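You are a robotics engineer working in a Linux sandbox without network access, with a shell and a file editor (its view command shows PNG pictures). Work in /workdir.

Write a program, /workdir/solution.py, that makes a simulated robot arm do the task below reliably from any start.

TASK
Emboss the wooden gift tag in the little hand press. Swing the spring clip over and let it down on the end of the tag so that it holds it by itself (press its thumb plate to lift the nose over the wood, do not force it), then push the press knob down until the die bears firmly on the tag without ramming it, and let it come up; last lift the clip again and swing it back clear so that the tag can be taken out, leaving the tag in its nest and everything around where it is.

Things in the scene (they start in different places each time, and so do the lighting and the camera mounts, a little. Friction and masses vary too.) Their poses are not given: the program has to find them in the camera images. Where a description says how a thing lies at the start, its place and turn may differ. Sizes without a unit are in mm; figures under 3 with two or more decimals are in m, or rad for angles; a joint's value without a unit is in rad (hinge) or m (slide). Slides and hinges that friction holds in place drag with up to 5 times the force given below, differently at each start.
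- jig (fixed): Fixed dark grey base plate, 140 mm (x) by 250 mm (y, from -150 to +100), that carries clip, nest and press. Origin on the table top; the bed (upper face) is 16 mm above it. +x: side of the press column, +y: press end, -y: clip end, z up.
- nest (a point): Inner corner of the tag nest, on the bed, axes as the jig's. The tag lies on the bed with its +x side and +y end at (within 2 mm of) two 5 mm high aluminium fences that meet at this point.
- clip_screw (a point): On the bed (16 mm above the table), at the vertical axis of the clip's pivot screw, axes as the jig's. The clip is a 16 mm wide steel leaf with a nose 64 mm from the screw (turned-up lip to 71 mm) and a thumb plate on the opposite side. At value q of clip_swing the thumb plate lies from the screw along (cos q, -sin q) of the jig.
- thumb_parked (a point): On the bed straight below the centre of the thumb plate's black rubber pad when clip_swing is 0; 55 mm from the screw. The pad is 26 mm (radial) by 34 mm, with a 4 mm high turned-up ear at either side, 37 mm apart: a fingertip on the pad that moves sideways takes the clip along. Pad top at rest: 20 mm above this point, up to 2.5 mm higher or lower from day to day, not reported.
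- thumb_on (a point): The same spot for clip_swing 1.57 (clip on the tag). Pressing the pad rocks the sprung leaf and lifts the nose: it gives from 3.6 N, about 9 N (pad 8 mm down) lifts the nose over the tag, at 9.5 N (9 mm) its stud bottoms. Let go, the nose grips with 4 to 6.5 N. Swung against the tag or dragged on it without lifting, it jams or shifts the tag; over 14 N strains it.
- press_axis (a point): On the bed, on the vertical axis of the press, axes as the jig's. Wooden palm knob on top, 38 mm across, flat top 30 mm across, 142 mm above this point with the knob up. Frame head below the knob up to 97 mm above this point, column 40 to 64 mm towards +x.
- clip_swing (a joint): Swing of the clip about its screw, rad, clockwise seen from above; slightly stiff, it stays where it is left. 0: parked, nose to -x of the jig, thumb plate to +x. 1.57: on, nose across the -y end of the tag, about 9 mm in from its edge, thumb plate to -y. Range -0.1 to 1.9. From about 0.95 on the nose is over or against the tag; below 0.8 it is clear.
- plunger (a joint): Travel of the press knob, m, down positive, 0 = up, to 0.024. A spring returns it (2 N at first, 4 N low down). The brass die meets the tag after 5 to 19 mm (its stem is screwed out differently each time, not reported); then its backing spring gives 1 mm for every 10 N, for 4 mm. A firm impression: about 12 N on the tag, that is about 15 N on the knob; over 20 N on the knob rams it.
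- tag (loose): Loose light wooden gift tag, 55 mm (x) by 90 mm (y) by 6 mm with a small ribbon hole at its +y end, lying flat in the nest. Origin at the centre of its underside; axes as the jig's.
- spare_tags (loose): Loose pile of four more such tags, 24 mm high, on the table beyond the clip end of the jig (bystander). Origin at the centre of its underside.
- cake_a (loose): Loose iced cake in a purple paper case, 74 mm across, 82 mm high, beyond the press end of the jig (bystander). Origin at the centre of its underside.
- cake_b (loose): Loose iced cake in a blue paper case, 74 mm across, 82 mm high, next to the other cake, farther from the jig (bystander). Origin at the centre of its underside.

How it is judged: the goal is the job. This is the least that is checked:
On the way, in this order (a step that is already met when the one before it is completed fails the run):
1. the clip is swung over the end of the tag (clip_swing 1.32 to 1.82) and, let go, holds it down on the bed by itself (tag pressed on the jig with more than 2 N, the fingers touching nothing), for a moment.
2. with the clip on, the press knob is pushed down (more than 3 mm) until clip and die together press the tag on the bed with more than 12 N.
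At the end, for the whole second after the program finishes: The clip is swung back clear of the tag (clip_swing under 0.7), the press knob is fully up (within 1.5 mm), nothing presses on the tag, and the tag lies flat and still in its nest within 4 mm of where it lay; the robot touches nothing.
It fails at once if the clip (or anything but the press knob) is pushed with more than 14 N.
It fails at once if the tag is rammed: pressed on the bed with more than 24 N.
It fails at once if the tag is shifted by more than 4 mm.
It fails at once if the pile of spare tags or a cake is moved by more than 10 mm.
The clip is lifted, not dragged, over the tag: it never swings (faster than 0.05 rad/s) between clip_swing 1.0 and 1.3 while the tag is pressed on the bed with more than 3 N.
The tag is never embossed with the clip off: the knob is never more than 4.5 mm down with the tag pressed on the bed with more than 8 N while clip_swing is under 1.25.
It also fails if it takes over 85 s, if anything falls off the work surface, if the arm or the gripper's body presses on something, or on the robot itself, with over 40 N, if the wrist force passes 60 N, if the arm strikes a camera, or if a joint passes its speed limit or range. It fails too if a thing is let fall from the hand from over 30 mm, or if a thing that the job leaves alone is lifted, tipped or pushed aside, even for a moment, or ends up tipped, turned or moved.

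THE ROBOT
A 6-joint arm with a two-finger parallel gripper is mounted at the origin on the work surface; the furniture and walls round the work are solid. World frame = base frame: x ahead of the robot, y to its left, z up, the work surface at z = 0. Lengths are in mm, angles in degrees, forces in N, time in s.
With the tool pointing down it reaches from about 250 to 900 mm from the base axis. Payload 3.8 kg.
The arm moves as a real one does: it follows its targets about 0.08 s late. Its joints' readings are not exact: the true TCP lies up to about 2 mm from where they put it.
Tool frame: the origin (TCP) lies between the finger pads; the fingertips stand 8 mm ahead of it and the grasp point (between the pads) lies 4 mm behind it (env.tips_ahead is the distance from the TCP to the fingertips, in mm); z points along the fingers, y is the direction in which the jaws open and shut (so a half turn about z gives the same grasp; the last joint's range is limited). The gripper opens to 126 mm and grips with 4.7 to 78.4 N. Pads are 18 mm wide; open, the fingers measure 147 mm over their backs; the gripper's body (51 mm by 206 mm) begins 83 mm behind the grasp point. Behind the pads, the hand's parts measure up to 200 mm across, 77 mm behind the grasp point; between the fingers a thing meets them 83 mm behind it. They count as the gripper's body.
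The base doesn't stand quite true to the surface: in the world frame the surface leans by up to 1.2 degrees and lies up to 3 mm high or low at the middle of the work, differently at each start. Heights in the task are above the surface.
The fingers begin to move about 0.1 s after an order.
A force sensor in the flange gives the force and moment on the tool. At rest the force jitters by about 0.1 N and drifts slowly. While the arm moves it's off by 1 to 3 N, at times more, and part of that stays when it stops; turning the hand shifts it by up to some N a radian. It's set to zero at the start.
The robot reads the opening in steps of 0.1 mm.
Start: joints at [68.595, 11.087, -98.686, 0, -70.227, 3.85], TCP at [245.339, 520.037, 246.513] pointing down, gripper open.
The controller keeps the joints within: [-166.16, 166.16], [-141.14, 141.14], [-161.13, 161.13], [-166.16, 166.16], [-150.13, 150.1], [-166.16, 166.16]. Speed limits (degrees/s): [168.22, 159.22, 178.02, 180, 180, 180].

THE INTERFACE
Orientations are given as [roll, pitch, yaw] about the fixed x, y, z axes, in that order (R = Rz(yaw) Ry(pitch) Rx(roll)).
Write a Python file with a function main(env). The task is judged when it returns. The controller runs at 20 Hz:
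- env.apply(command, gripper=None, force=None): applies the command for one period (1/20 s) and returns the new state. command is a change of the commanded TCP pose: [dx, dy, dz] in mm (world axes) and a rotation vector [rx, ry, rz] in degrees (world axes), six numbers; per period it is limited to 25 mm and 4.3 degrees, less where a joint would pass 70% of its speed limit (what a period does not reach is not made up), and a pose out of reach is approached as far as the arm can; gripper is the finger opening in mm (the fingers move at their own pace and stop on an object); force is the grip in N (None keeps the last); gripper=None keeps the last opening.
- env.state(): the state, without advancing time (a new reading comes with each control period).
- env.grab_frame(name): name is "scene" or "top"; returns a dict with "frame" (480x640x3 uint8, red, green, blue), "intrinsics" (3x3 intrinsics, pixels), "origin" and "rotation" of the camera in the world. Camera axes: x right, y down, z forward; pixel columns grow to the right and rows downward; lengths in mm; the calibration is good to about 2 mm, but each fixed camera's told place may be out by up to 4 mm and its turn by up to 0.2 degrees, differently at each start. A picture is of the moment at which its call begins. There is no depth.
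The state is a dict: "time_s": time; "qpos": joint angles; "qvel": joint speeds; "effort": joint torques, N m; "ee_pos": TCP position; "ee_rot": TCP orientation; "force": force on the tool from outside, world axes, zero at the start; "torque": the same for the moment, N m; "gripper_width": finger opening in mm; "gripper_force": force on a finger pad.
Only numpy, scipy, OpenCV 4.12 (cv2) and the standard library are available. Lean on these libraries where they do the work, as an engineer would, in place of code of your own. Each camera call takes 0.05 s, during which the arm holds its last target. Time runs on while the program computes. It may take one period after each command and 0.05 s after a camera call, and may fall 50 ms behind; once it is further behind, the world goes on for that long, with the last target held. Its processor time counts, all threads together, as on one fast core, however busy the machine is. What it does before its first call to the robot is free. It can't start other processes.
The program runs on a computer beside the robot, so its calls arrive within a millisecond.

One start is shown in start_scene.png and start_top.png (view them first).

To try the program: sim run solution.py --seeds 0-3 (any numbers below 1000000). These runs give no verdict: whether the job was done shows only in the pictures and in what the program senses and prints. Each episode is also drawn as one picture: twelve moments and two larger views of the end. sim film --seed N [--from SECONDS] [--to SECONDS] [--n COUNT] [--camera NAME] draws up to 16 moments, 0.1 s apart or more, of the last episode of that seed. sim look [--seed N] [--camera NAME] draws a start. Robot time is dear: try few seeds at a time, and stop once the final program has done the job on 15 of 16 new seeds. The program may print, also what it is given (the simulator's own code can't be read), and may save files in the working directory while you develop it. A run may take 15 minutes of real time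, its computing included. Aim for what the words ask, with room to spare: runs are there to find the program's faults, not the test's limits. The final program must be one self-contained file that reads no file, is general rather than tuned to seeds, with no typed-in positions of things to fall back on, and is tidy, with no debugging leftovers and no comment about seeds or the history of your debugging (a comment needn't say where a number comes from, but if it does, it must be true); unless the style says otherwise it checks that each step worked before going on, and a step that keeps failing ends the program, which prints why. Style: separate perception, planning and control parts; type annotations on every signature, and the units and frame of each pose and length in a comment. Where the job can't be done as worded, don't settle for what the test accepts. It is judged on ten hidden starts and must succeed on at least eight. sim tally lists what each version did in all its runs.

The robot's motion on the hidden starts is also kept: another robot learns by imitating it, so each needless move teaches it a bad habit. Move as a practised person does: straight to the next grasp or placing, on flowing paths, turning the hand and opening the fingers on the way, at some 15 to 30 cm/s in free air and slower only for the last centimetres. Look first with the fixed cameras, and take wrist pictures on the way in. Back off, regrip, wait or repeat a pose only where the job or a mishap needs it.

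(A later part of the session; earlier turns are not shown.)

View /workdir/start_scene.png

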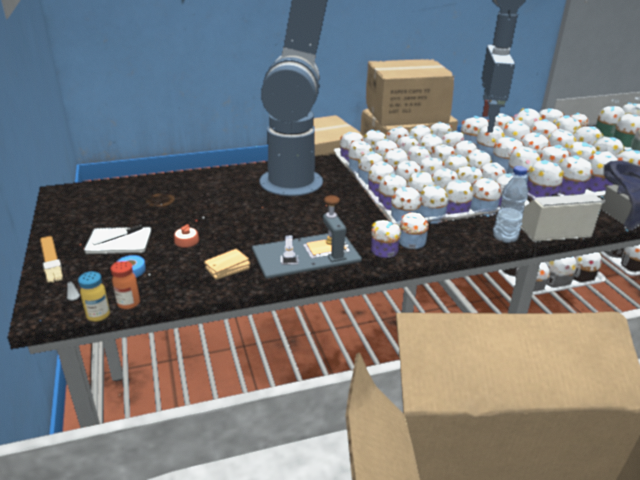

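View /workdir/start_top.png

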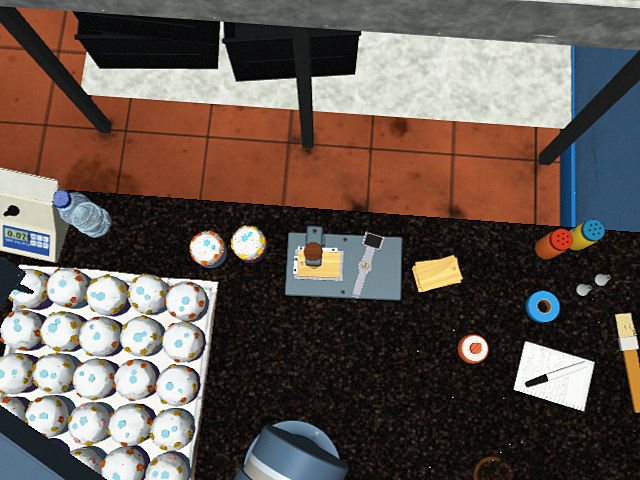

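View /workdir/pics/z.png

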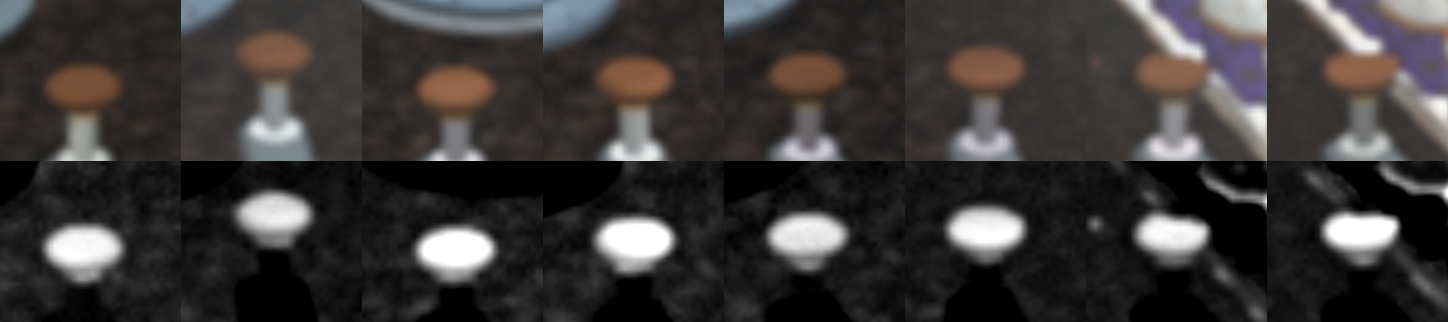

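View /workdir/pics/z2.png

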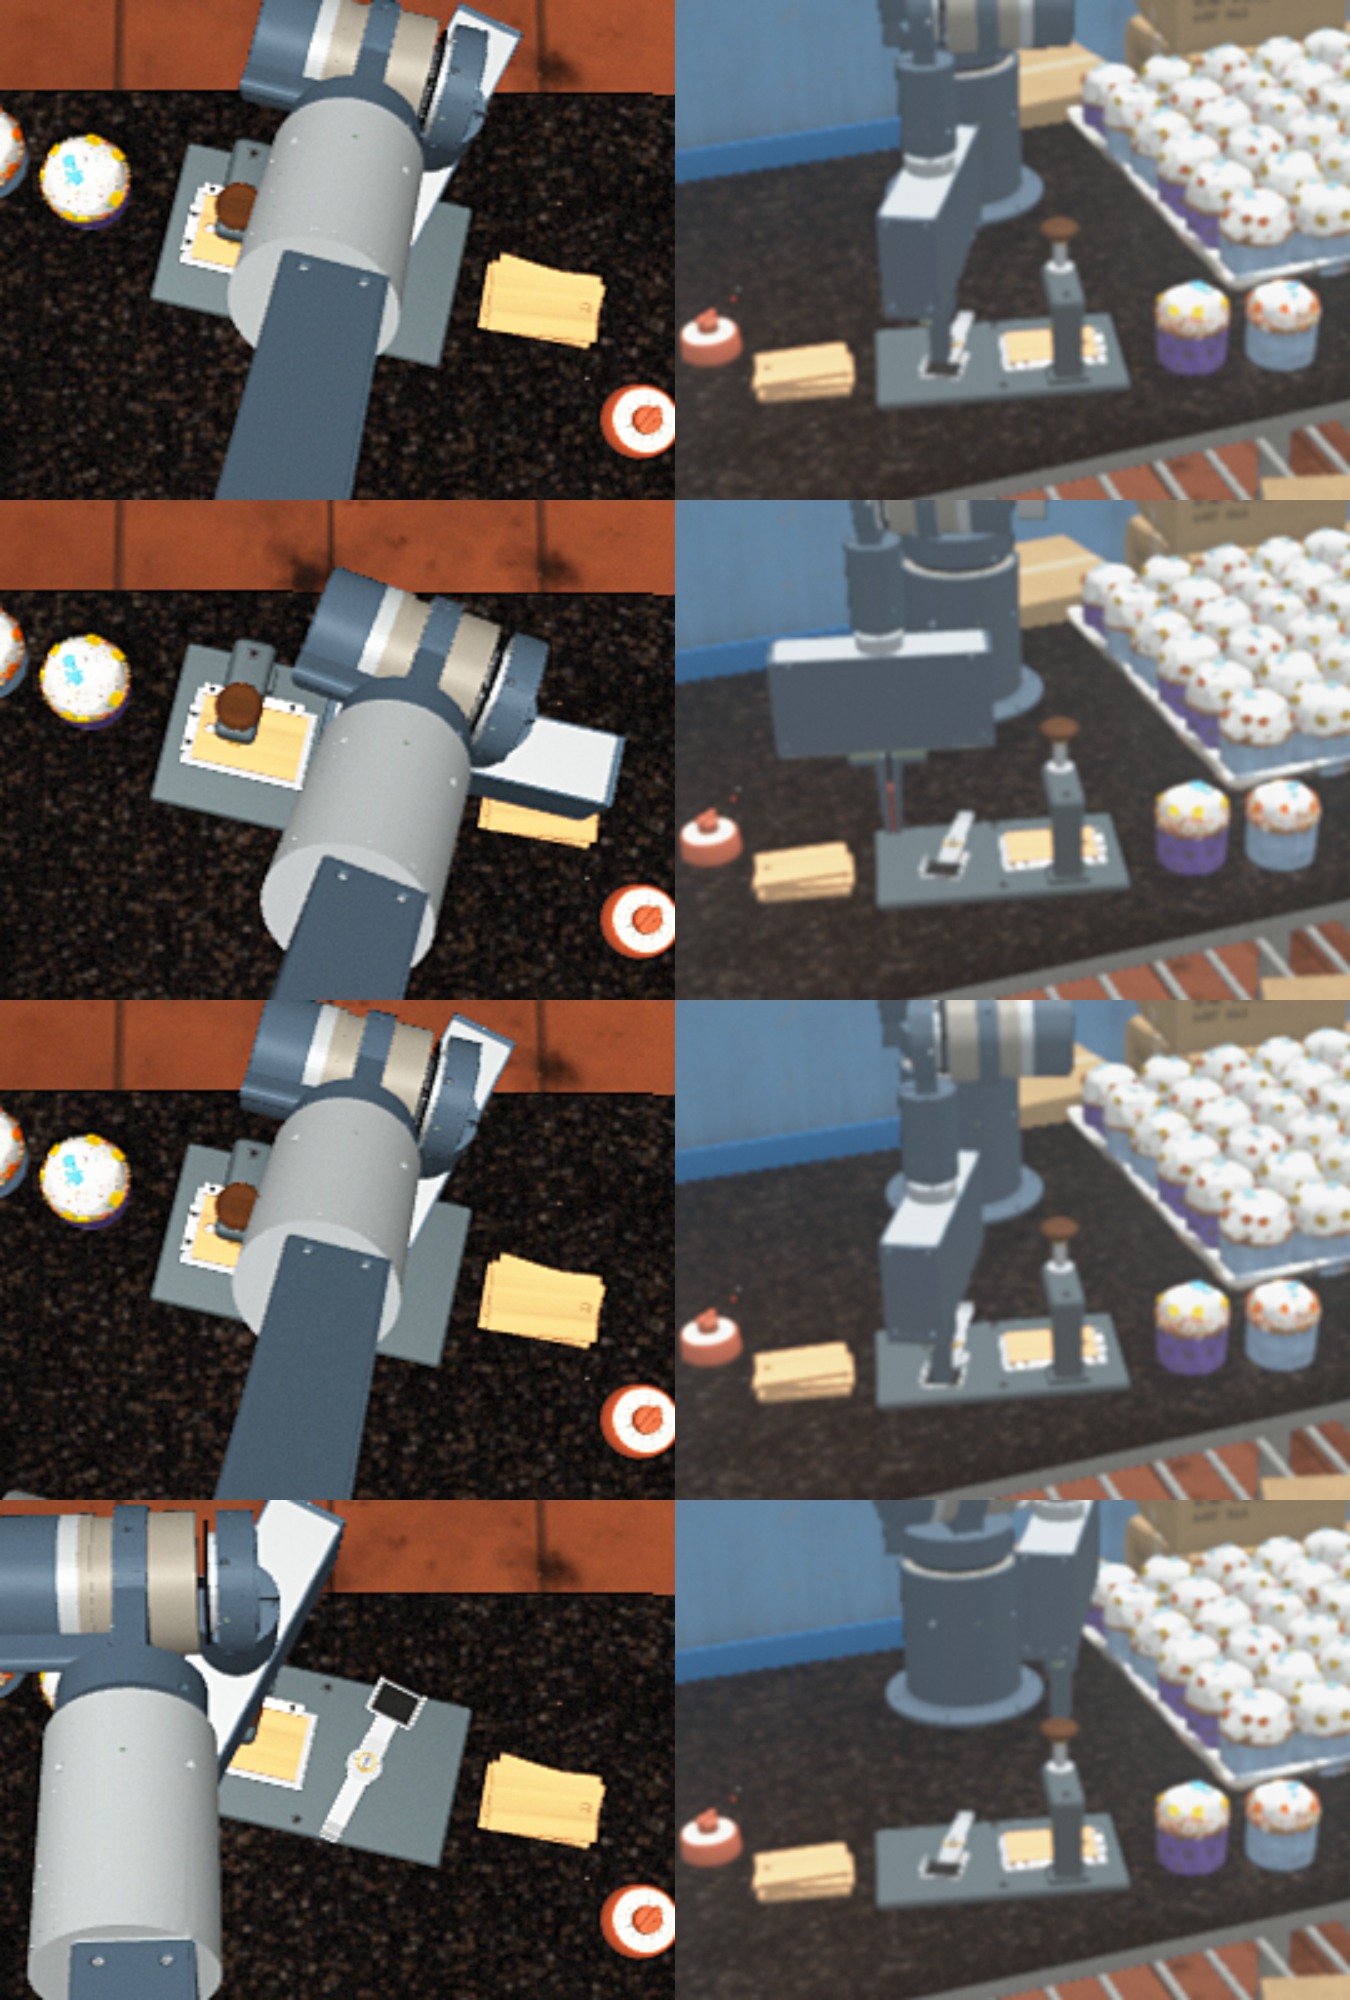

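```bash
cd /workdir; cat > exp2.py <<'E'
import pickle,time,numpy as np
from scipy.spatial.transform import Rotation
def main(env):
    s=env.state(); L=[]
    cmd=np.array([*s['ee_pos'],np.radians(s['ee_rot'][2])]); R0=Rotation.from_euler('xyz',s['ee_rot'],degrees=True)
    def go(p,tag):
        nonlocal cmd,s,R0
        R=Rotation.from_euler('xyz',[np.pi,0,p[3]])
        s=env.apply([*(p[:3]-cmd[:3]),*(R*R0.inv()).as_rotvec(degrees=True)],gripper=0); cmd=p.copy(); R0=R
        L.append(dict(s,tag=tag,cmd=cmd.copy()))
    def line(p,T,tag):
        a=cmd.copy(); p=np.array(p)
        for t in np.linspace(0,1,int(T*20)+1)[1:]: go(a+(p-a)*(t**3*(10-15*t+6*t*t)),tag)
    def wait(n,tag):
        for i in range(n): go(cmd,tag)
    def ramp(v,n,tag):
        for i in range(n): go(cmd+np.array(v)/20,tag)
    wait(6,0);line([330,-150,200,1.2],3,0); line([330,-150,70,1.2],1,1); wait(20,2)
    ramp([10,0,0,0],30,3); wait(20,4); ramp([-10,0,0,0],30,5); wait(20,6)
    ramp([40,0,0,0],20,7); ramp([-40,0,0,0],20,8); wait(20,9)
    ramp([0,0,10,0],25,10); ramp([0,0,-10,0],25,11); wait(10,12)
    ramp([0,20,0,.3],20,13); ramp([0,-20,0,-.3],20,14); wait(10,15)
    ramp([0,0,80,0],1,16); wait(20,16); ramp([0,0,-40,0],1,17); wait(30,17)
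    pickle.dump(L,open('data/e2_%d.pkl'%time.time(),'wb'))
E
sim run exp2.py --seeds 2-3; python3 -c "import matplotlib; print('mpl')"
cat > kin.py <<'E'
import pickle,glob,numpy as np
from scipy.optimize import least_squares
from scipy.spatial.transform import Rotation as Rot
np.set_printoptions(suppress=True,precision=3,linewidth=200)
L=sum([pickle.load(open(f,'rb')) for f in glob.glob('data/e2_*')],[])
q=np.radians([l['qpos'] for l in L]); P=np.array([l['ee_pos'] for l in L]); R=Rot.from_euler('xyz',[l['ee_rot'] for l in L],degrees=True)
import itertools
for sg in itertools.product([1,-1],repeat=2):
    M=Rot.from_euler('z',q[:,0])*Rot.from_euler('y',q[:,1]-q[:,2])*Rot.from_euler('z',sg[0]*q[:,3])*Rot.from_euler('y',-q[:,4])*Rot.from_euler('z',sg[1]*q[:,5])
    D=M.inv()*R; print(sg,D.mean().as_euler('xyz',degrees=True),np.degrees((D*D.mean().inv()).magnitude().max()))
R1=Rot.from_euler('z',q[:,0]);R2=R1*Rot.from_euler('y',q[:,1]);R3=R2*Rot.from_euler('y',-q[:,2])
A=np.concatenate([R1.as_matrix(),R2.as_matrix()[:,:,[0,2]],R3.as_matrix()[:,:,[0,2]],R.as_matrix()],2).reshape(-1,10)
x=np.linalg.lstsq(A,P.ravel(),rcond=None)[0]; print(x,np.abs(A@x-P.ravel()).max())
E
python3 kin.py
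```

```text
seed 2: ran (22.7 s)
  peaks (forces smoothed over 0.04 s; joint_speed as a share of its limit): {'wrist_N': 1.46, 'joint_speed': 0.43}
seed 3: ran (22.7 s)
  peaks (forces smoothed over 0.04 s; joint_speed as a share of its limit): {'wrist_N': 1.43, 'joint_speed': 0.43}
seed 2 drawn, picture: /workdir/pics/film_11_2.png
seed 3 drawn, picture: /workdir/pics/film_11_3.png
2 run
(1, 1) [  0.   0. 180.] 6.756981825468559e-14
(1, -1) [ 0.    -0.     7.825] 179.87590319808058
(-1, 1) [   0.007    0.158 -179.848] 0.2173933114020337
(-1, -1) [0.012 0.174 8.012] 179.6927836317206
[ -0.292 -38.61  309.965   0.025 459.843   0.095 516.018  -0.009   0.009 340.053] 0.06734919534426353
Traceback (most recent call last):
  File "<string>", line 1, in <module>
    import matplotlib; print('mpl')
    ^^^^^^^^^^^^^^^^^
ModuleNotFoundError: No module named 'matplotlib'
```

```bash
cd /workdir; cat > kin.py <<'E'
import pickle,glob,numpy as np,cv2
from scipy.spatial.transform import Rotation as Rot
np.set_printoptions(suppress=True,precision=3,linewidth=200)
def mats(q):
    R1=Rot.from_euler('z',q[:,0]);R2=R1*Rot.from_euler('y',q[:,1]);R3=R2*Rot.from_euler('y',-q[:,2]);R4=R3*Rot.from_euler('z',q[:,3]);R=R4*Rot.from_euler('y',-q[:,4])*Rot.from_euler('z',q[:,5]+np.pi)
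    return np.concatenate([R1.as_matrix(),R2.as_matrix()[:,:,[0,2]],R3.as_matrix()[:,:,[0,2]],R4.as_matrix()[:,:,[1]],R.as_matrix()[:,:,[2]]],2),R
LL=[pickle.load(open(f,'rb')) for f in sorted(glob.glob('data/e2_*'))]; L=sum(LL,[])
q=np.radians([l['qpos'] for l in L]); P=np.array([l['ee_pos'] for l in L])
A=mats(q)[0].reshape(-1,9); X=np.linalg.lstsq(A,P.ravel(),rcond=None)[0]
def fk(q): A,R=mats(q); return A@X,R
def ik(C,q):
    q=q.copy(); Rt=Rot.from_euler('xyz',np.c_[np.full(len(C),np.pi),0*C[:,3],C[:,3]])
    def e(q): p,R=fk(q); return np.c_[C[:,:3]-p,(Rt*R.inv()).as_rotvec()*300]
    for i in range(5):
        e0=e(q); J=np.stack([(e0-e(q+1e-6*np.eye(6)[k]))/1e-6 for k in range(6)],2); q+=np.linalg.solve(J,e0[...,None])[...,0]
    return q
def plot(panels,t,fn,W=1800,H=200):
    ims=[]
    for name,ys,*lim in panels:
        im=np.full((H,W,3),255,'u1'); lo,hi=lim[0] if lim else (min(np.nanmin(y) for y in ys),max(np.nanmax(y) for y in ys)); hi+=1e-9
        f=lambda y:(H-8-(np.clip(y,lo,hi)-lo)/(hi-lo)*(H-16))
        g=lambda t_:(t_-t[0])/(t[-1]-t[0])*(W-60)+55
        st=10**np.floor(np.log10((hi-lo)/2)); st*=1 if (hi-lo)/st<10 else 2
        for v in np.arange(np.ceil(lo/st)*st,hi,st): cv2.line(im,(55,int(f(v))),(W,int(f(v))),(220,)*3); cv2.putText(im,'%.3g'%round(v,6),(0,int(f(v))+4),0,.4,(0,0,0))
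        for v in range(int(t[0])+1,int(t[-1])+1): cv2.line(im,(int(g(v)),0),(int(g(v)),H),(220,)*3); cv2.putText(im,str(v),(int(g(v)),H-2),0,.4,(0,0,0))
        for y,c in zip(ys,[(255,0,0),(0,0,255),(0,150,0),(0,0,0),(200,0,200),(0,200,200)]): cv2.polylines(im,[(np.c_[g(t),f(y)]*16).astype('i4')],False,c,1,16,4)
        cv2.putText(im,name,(70,16),0,.6,(0,0,0)); im[-1]=0; ims.append(im)
    cv2.imwrite(fn,np.vstack(ims))
if __name__=='__main__':
  print(X,np.abs(A@X-P.ravel()).max())
  for n,L in enumerate(LL):
    L=L[80:]; q=np.radians([l['qpos'] for l in L]); C=np.array([l['cmd'] for l in L]); qc=ik(C,q); t=np.array([l['time_s'] for l in L]); ef=np.array([l['effort'] for l in L])
    v=np.degrees(np.gradient(q,axis=0))*20; vc=np.degrees(np.diff(qc,axis=0,prepend=qc[:1]))*20; print(np.degrees(q[30]))
    p=[]
    for j in (0,1,2,4):
        p+=[('J%d err deg (b), vcmd/10 (r), v/10 (g)'%(j+1),[np.degrees(qc-q)[:,j],vc[:,j]/10,v[:,j]/10],(-.9,.9)),('effort',[ef[:,j]])]
    plot(p,t,'pics/j%d.png'%n,H=230)
E
python3 kin.py
```

View /workdir/pics/j0.png

View /workdir/pics/j1.png

```text
[  0.    15.4  309.58  -0.   459.83   0.   515.69 -54.02 339.86] 8.384404281969182e-13
[ -18.374   -1.27  -135.299    0.175  -45.957  -87.184]
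```

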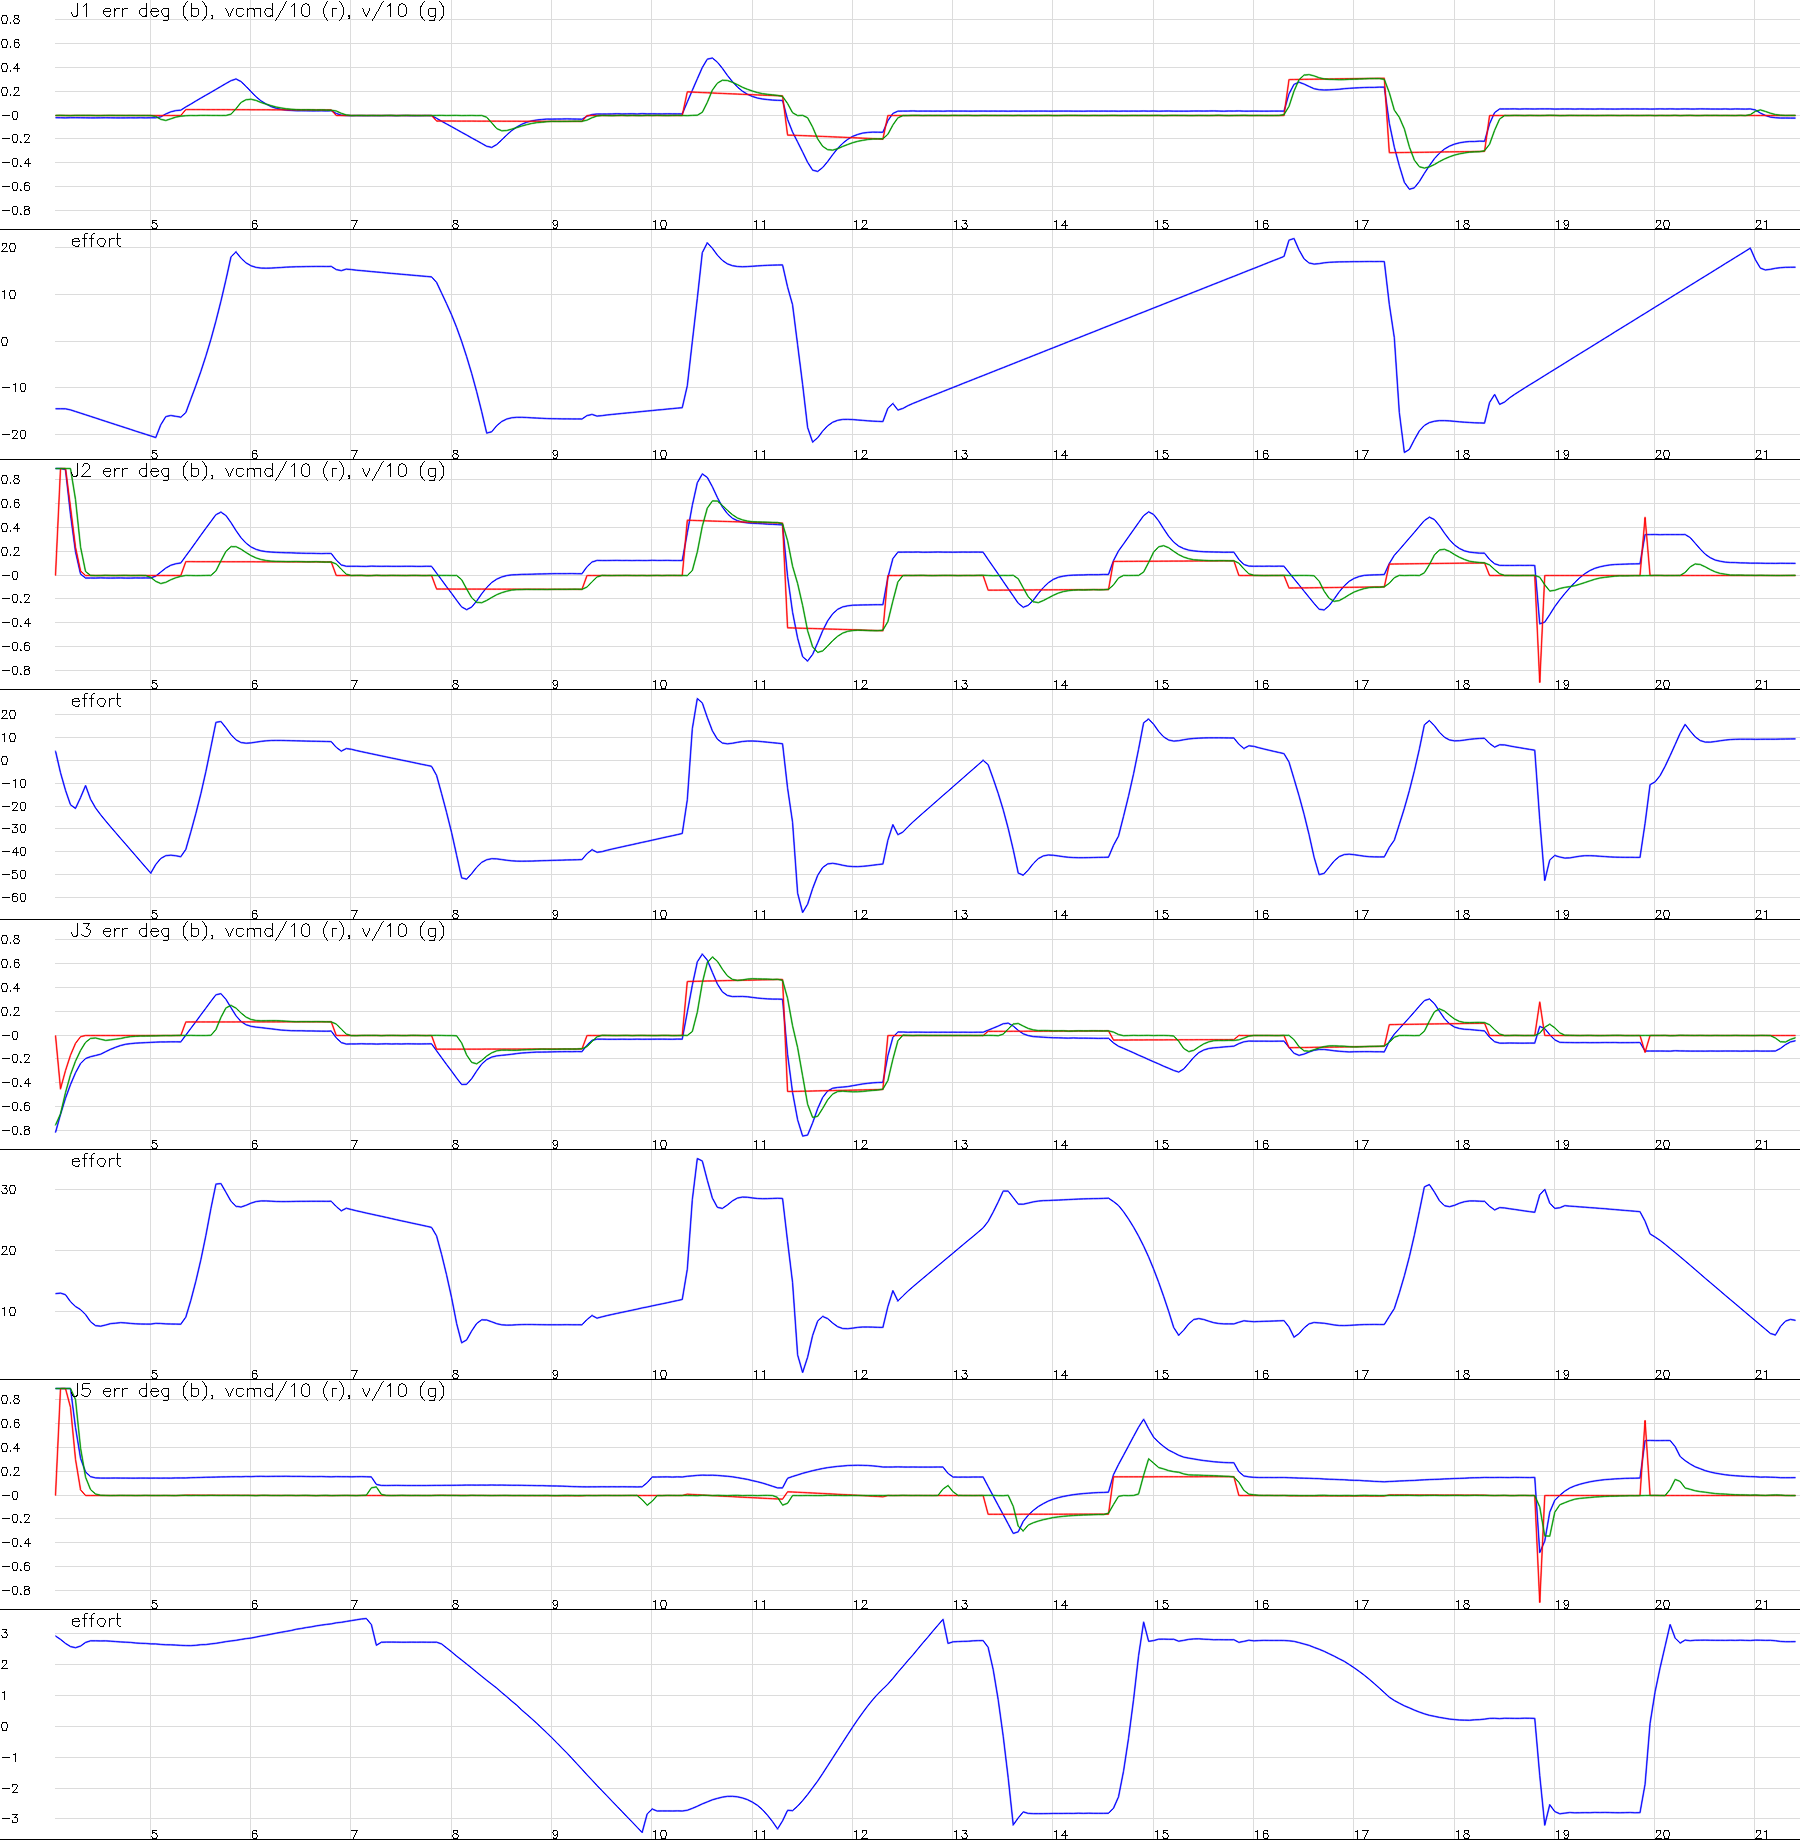

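```text
The path /workdir/pics/j1.png does not exist. Please provide a valid path.
```

```bash
cd /workdir; mv data/e2_* data/old_e2.pkl; sed -e 's/\[330,-150/[460,-150/g' -e "s/%time.time()/%time.time_ns()/" -e 's/,70,1.2/,90,1.2/' -e 's/ramp(\[40,0,0,0\],20,7); ramp(\[-40,0,0,0\],20,8)/ramp([-40,0,0,0],30,7); ramp([40,0,0,0],30,8)/' exp2.py > exp3.py; sim run exp3.py --seeds 0; sim run exp3.py --seeds 6; python3 kin.py
```

View /workdir/pics/j0.png

View /workdir/pics/j1.png

```text
seed 0: ran (23.7 s)
  peaks (forces smoothed over 0.04 s; joint_speed as a share of its limit): {'wrist_N': 1.34, 'joint_speed': 0.38}
seed 0 drawn, picture: /workdir/pics/film_12_0.png
1 run
seed 6: ran (23.7 s)
  peaks (forces smoothed over 0.04 s; joint_speed as a share of its limit): {'wrist_N': 1.37, 'joint_speed': 0.38}
seed 6 drawn, picture: /workdir/pics/film_13_6.png
1 run
[  0.    15.4  309.58   0.   459.83  -0.   515.69 -54.02 339.86] 1.6484591469634324e-12
[ -13.532   10.922 -119.021    0.124  -50.142  -82.321]
[ -13.533   10.925 -119.022    0.121  -50.138  -82.322]
```

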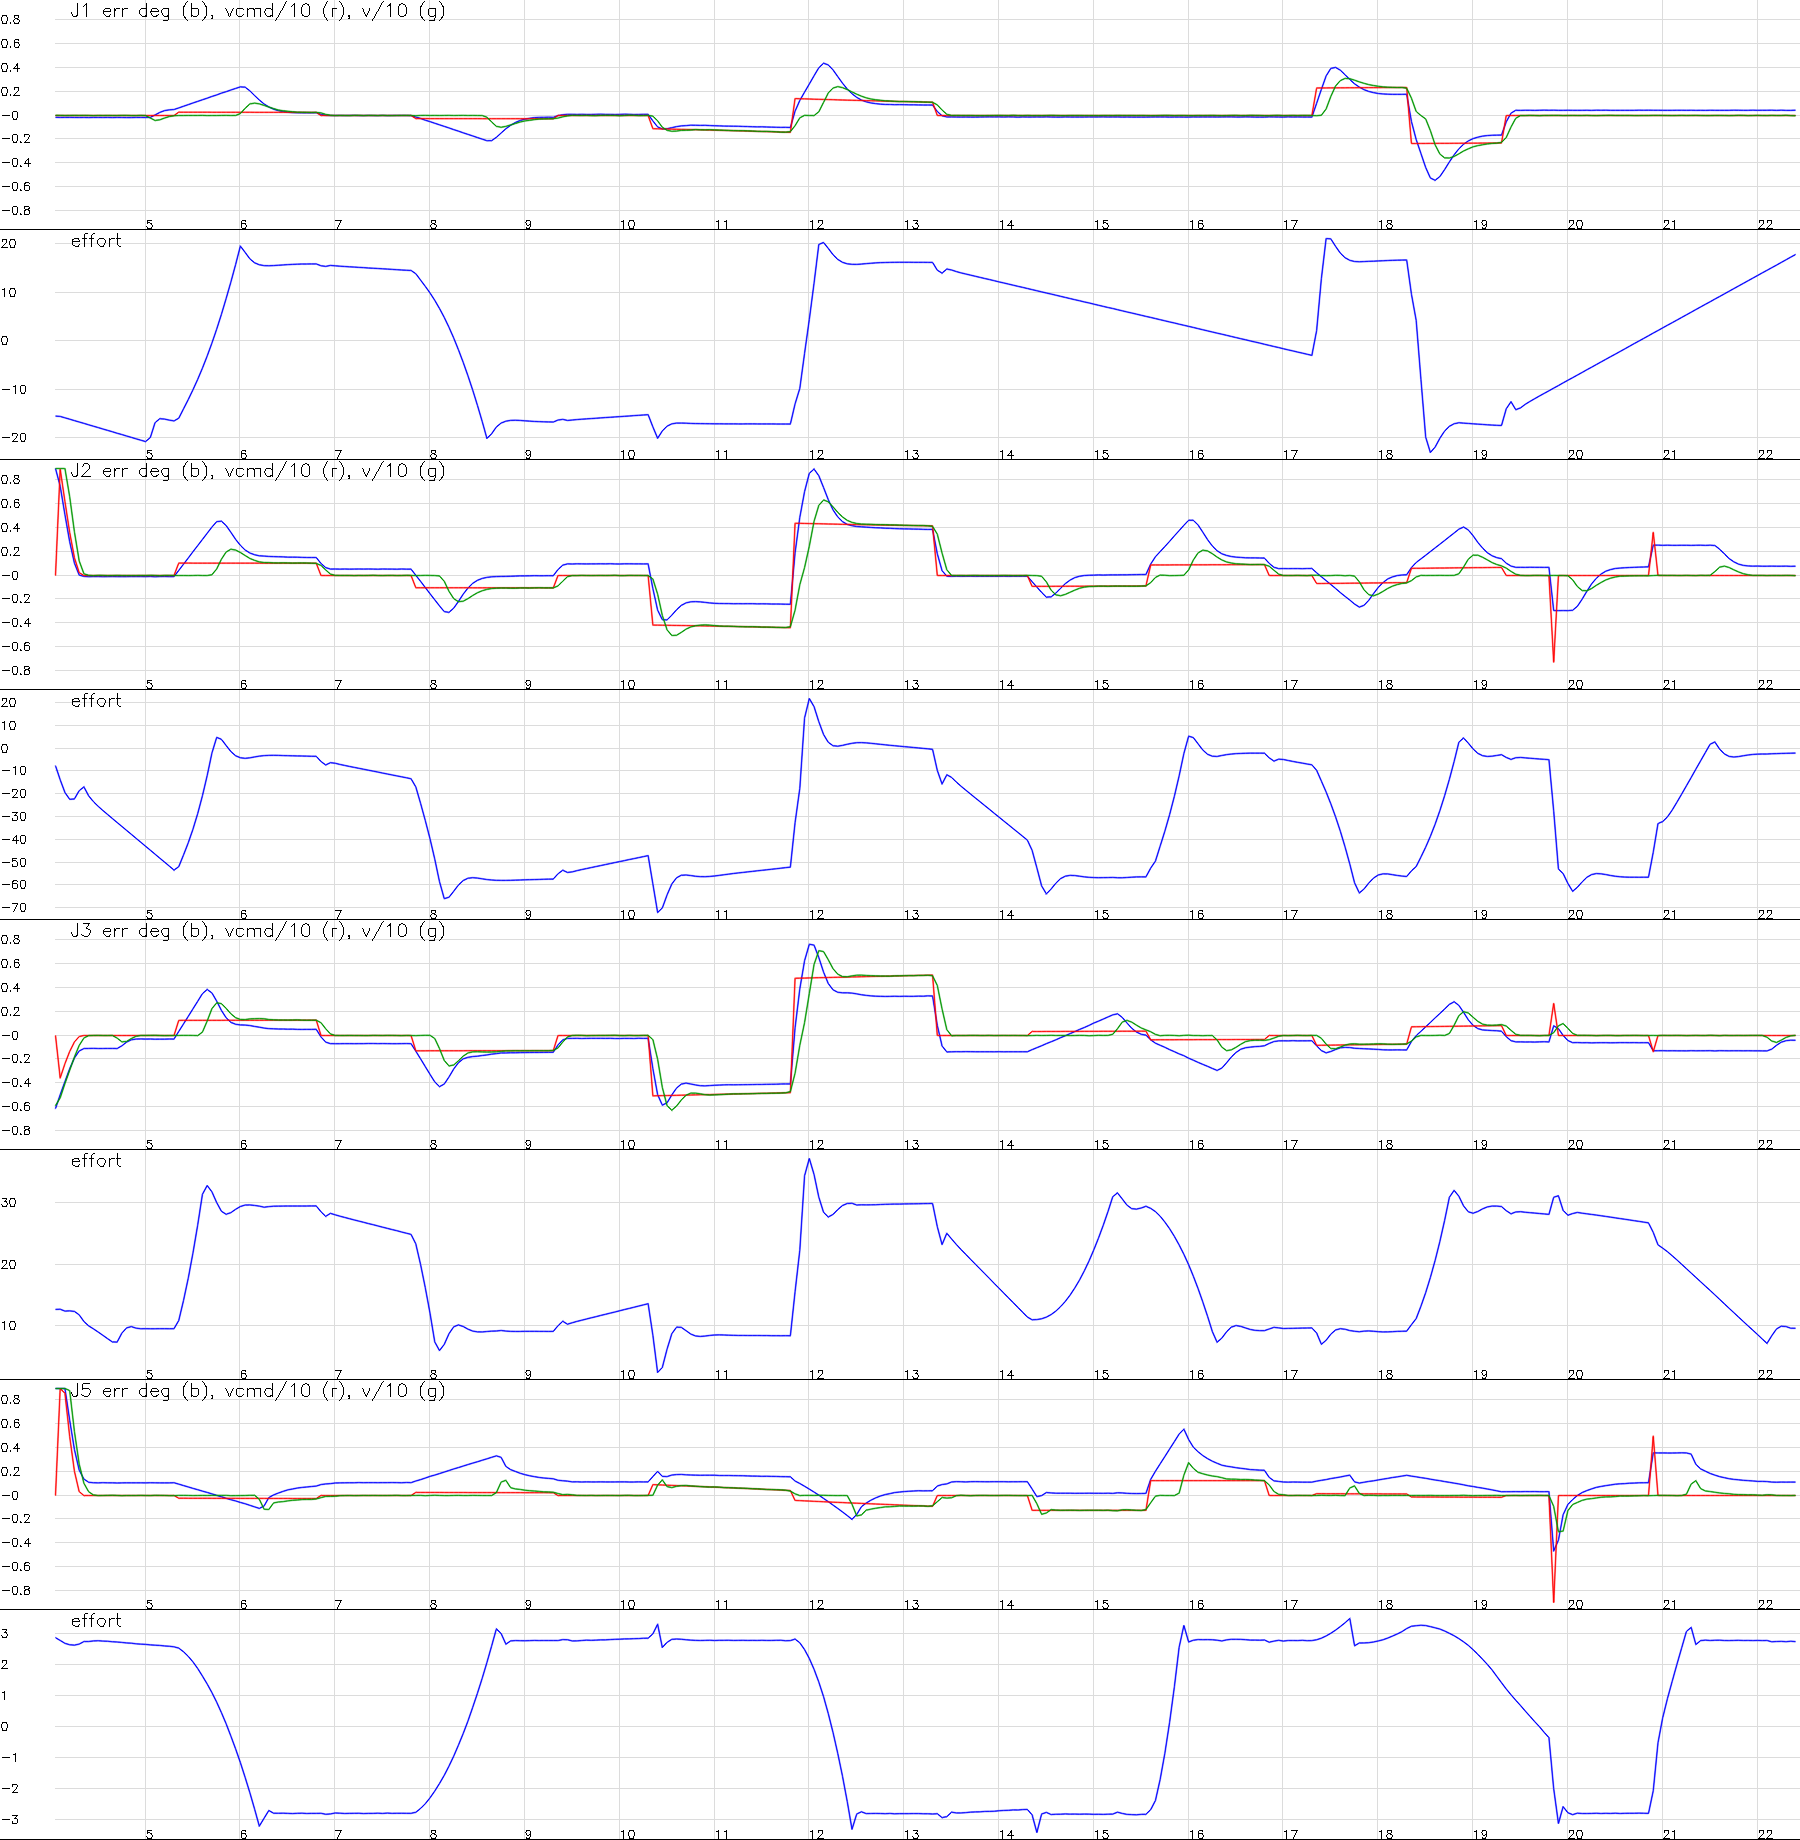

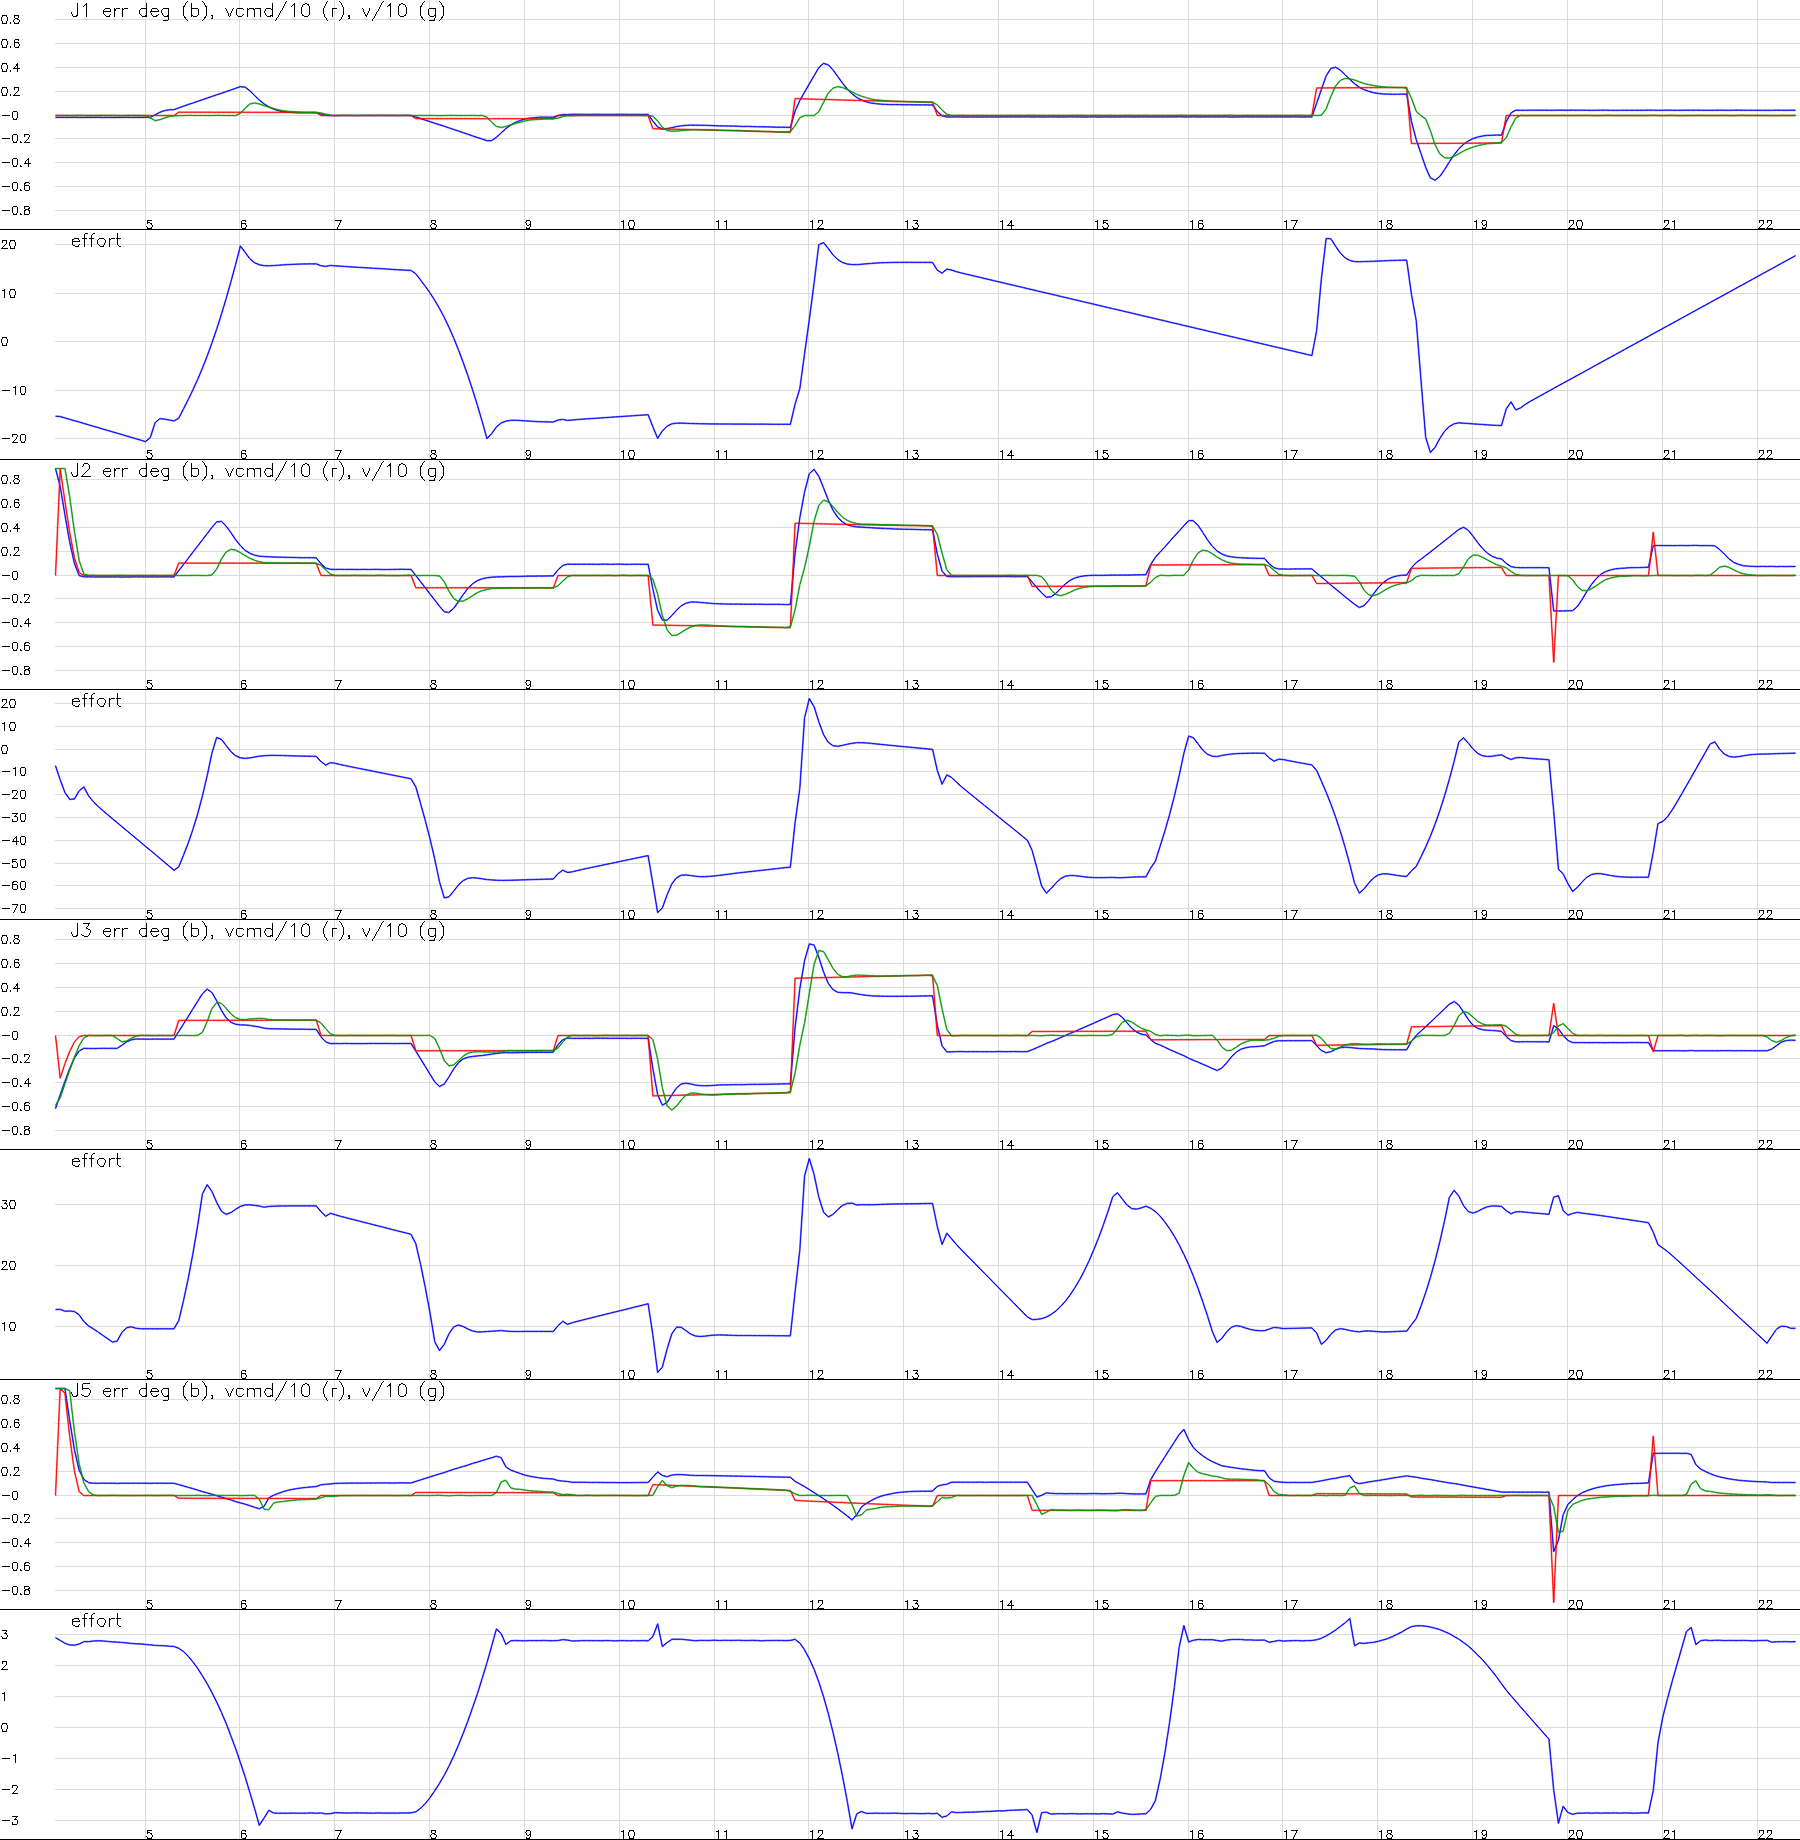

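```bash
cd /workdir; cat > idn.py <<'E'
from kin import *
import kin
LL=kin.LL+[pickle.load(open('data/old_e2.pkl','rb'))]
for L in LL:
    g=lambda k:np.array([l[k] for l in L]); tag=g('tag'); F=np.c_[g('force'),g('torque')*5]
    print('F at rest',F[tag==12].mean(0),'sd',F[tag==12].std(0),'\n moving sd',F[tag==7].std(0),F[tag==11].std(0)); m=(tag==13)|(tag==14)
    print(' per rad',np.polyfit(np.radians(g('ee_rot')[m,2]),F[m],1)[0])
L=LL[0]; g=lambda k:np.array([l[k] for l in L])
q=g('qpos'); C=g('cmd'); 
# true command = nominal start + summed deltas
p0,R0=fk(np.radians([[68.595, 11.087, -98.686, 0, -70.227, 3.85]])); print(p0,R0.as_euler('xyz',degrees=True),L[0]['ee_pos'],L[0]['ee_rot'],C[0])
qc=np.degrees(ik(C,np.radians(q))); v=g('qvel'); ef=g('effort'); n=np.arange(105,len(q))
for j in range(6):
    e=(qc-q)[:,j]; dq=np.diff(qc[:,j],prepend=0); dqm=np.diff(q[:,j],prepend=0)
    A=np.c_[dq[n],dq[n-1],dq[n-2],dqm[n],v[n,j]-v[n-1,j],e[n-1],np.ones(len(n))]; b=ef[n,j]-ef[n-1,j]
    x=np.linalg.lstsq(A,b,rcond=None)[0]; print(j+1,x,np.std(A@x-b),np.std(b))
for i in list(range(392,402))+list(range(414,436)): print(i,(qc-q)[i,[1,2,4]],v[i,[1,2,4]],ef[i,[1,2,4]])
print(ef[tag_ if 0 else slice(340,390,3)][:,[0,3,5]], (qc-q)[340:390:3,[3,5]])
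E
python3 idn.py
```

```text
F at rest [-0.485 -0.018  0.263 -0.009  0.091  0.009] sd [0.218 0.248 0.081 0.028 0.019 0.015] 
 moving sd [0.356 0.302 0.387 0.031 0.071 0.018] [0.279 0.279 0.345 0.03  0.065 0.019]
 per rad [-8.794 -1.694 -0.03  -0.075  1.562  0.259]
F at rest [-0.488  0.112  0.485 -0.087  0.038 -0.079] sd [0.116 0.095 0.17  0.023 0.017 0.023] 
 moving sd [0.373 0.303 0.21  0.032 0.079 0.04 ] [0.412 0.296 0.375 0.083 0.07  0.04 ]
 per rad [-4.953 -1.99   0.278  0.224  0.953 -0.738]
F at rest [-0.068  0.367  0.609 -0.046 -0.044  0.017] sd [0.119 0.118 0.162 0.021 0.027 0.024] 
 moving sd [0.389 0.324 0.293 0.036 0.092 0.019] [0.328 0.22  0.431 0.032 0.077 0.02 ]
 per rad [-0.244  1.641 -1.777  0.25   0.177  0.122]
[[245.336 520.043 246.513]] [[180.      0.     64.745]] [245.218 519.792 245.88 ] [180.      0.066  64.742] [245.124 519.549 245.641   1.13 ]
1 [ 42.715  32.236 -12.504 -77.153  -4.121  11.29   -0.034] 0.5499174023797657 1.7953067898988122
2 [  58.106   48.243  -18.267 -114.958   -6.023   18.303   -1.363] 0.8796033416434688 4.264092652521272
3 [ 19.507  19.113  -3.934 -46.919  -1.977   8.241   0.397] 0.26877731761202345 1.4948999473892293
4 [-0.    -0.     0.    -0.716 -0.     1.681  0.206] 0.005580479419460971 0.005612107713685562
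5 [  2.972   3.963   1.095 -11.604  -0.218   2.212  -0.253] 0.03812185191281348 0.2835652355616447
6 [ 0.941  1.02   0.128 -3.826 -0.065  1.139 -0.095] 0.02986501120330837 0.09015003689220707
392 [ 0.069 -0.056  0.033] [ 0.166 -0.005 -0.004] [-4.38  28.414  0.18 ]
393 [ 0.068 -0.054  0.032] [ 0.051  0.096 -0.071] [-4.534 28.348  0.017]
394 [ 0.068 -0.053  0.032] [-0.027 -0.037 -0.042] [-4.68  28.28  -0.166]
395 [ 0.068 -0.054  0.032] [ 0.161 -0.037  0.072] [-4.83  28.21  -0.334]
396 [-0.295  0.081 -0.467] [-0.044  0.062  0.084] [-27.349  31.008  -1.977]
397 [-0.296  0.057 -0.375] [-0.113  1.041 -4.578] [-52.864  31.252  -3.098]
398 [-0.295  0.    -0.162] [ 0.108  1.028 -2.872] [-54.844  28.857  -2.556]
399 [-0.296 -0.043 -0.076] [-0.06   0.669 -1.069] [-59.14   28.07   -2.755]
400 [-0.293 -0.06  -0.034] [-0.218 -0.023 -0.731] [-62.629  28.34   -2.813]
401 [-0.26 -0.06 -0.  ] [-0.94   0.023 -0.531] [-60.88   28.519  -2.768]
414 [ 0.07  -0.061  0.107] [ 0.03  -0.006 -0.066] [-56.445  27.059  -2.766]
415 [ 0.071 -0.061  0.107] [-0.017 -0.03  -0.125] [-56.429  26.94   -2.77 ]
416 [ 0.073 -0.061  0.108] [ 0.224 -0.114  0.135] [-56.43   26.813  -2.773]
417 [ 0.255 -0.129  0.358] [ 0.013 -0.055  0.015] [-45.45   25.265  -2.046]
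418 [ 0.255 -0.129  0.358] [ 0.021  0.085 -0.001] [-32.857  23.219  -0.497]
419 [ 0.254 -0.128  0.358] [0.027 0.005 0.037] [-31.998  22.683   0.304]
420 [ 0.255 -0.129  0.357] [-0.073 -0.076  0.044] [-29.986  22.107   0.921]
421 [ 0.254 -0.128  0.357] [-0.067  0.107 -0.011] [-26.948  21.445   1.479]
422 [ 0.254 -0.129  0.358] [-0.017 -0.077  0.019] [-23.512  20.75    2.027]
423 [ 0.254 -0.129  0.359] [-0.042 -0.155  0.065] [-19.931  20.041   2.558]
424 [ 0.254 -0.129  0.358] [ 0.065 -0.139  0.01 ] [-16.292  19.328   3.087]
425 [ 0.253 -0.128  0.348] [ 0.144 -0.099  1.53 ] [-12.649  18.606   3.214]
426 [ 0.254 -0.129  0.262] [-0.163  0.089  1.307] [-8.994 17.901  2.664]
427 [ 0.254 -0.128  0.224] [-0.011  0.027  0.404] [-5.345 17.187  2.789]
428 [ 0.253 -0.129  0.204] [-0.101 -0.094  0.324] [-1.687 16.474  2.806]
429 [ 0.254 -0.128  0.185] [-0.079 -0.1    0.381] [ 1.968 15.764  2.793]
430 [ 0.251 -0.13   0.171] [0.129 0.148 0.36 ] [ 2.937 15.048  2.801]
431 [ 0.222 -0.128  0.159] [0.625 0.161 0.1  ] [-0.171 14.314  2.804]
432 [ 0.182 -0.128  0.15 ] [ 0.807 -0.169  0.347] [-2.317 13.585  2.793]
433 [ 0.143 -0.129  0.141] [ 0.699 -0.055  0.045] [-3.384 12.856  2.791]
434 [ 0.115 -0.128  0.135] [ 0.618 -0.079  0.259] [-3.65  12.141  2.795]
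435 [ 0.095 -0.129  0.132] [ 0.412 -0.031  0.024] [-3.462 11.418  2.799]
[[ -1.766   2.604   0.588]
 [ -2.448   2.591   0.589]
 [  2.211   2.59   -0.159]
 [ 21.12    2.597  -0.569]
 [ 17.243   2.609  -0.566]
 [ 16.411   2.601  -0.566]
 [ 16.525   2.609  -0.564]
 [ 16.659   2.596  -0.56 ]
 [ 16.754   2.589  -0.564]
 [  4.304   2.581   0.7  ]
 [-22.934   2.586   0.569]
 [-18.502   2.592   0.565]
 [-16.804   2.593   0.571]
 [-17.017   2.595   0.559]
 [-17.227   2.592   0.566]
 [-17.366   2.586   0.563]
 [-14.114   2.58    0.519]] [[-0.123  0.083]
 [-0.124  0.082]
 [-0.123 -0.661]
 [-0.123 -1.134]
 [-0.123 -1.092]
 [-0.123 -1.059]
 [-0.123 -1.041]
 [-0.124 -1.032]
 [-0.123 -1.027]
 [-0.123  1.06 ]
 [-0.124  1.308]
 [-0.123  1.26 ]
 [-0.124  1.229]
 [-0.123  1.212]
 [-0.123  1.203]
 [-0.124  1.199]
 [-0.124  0.119]]
```

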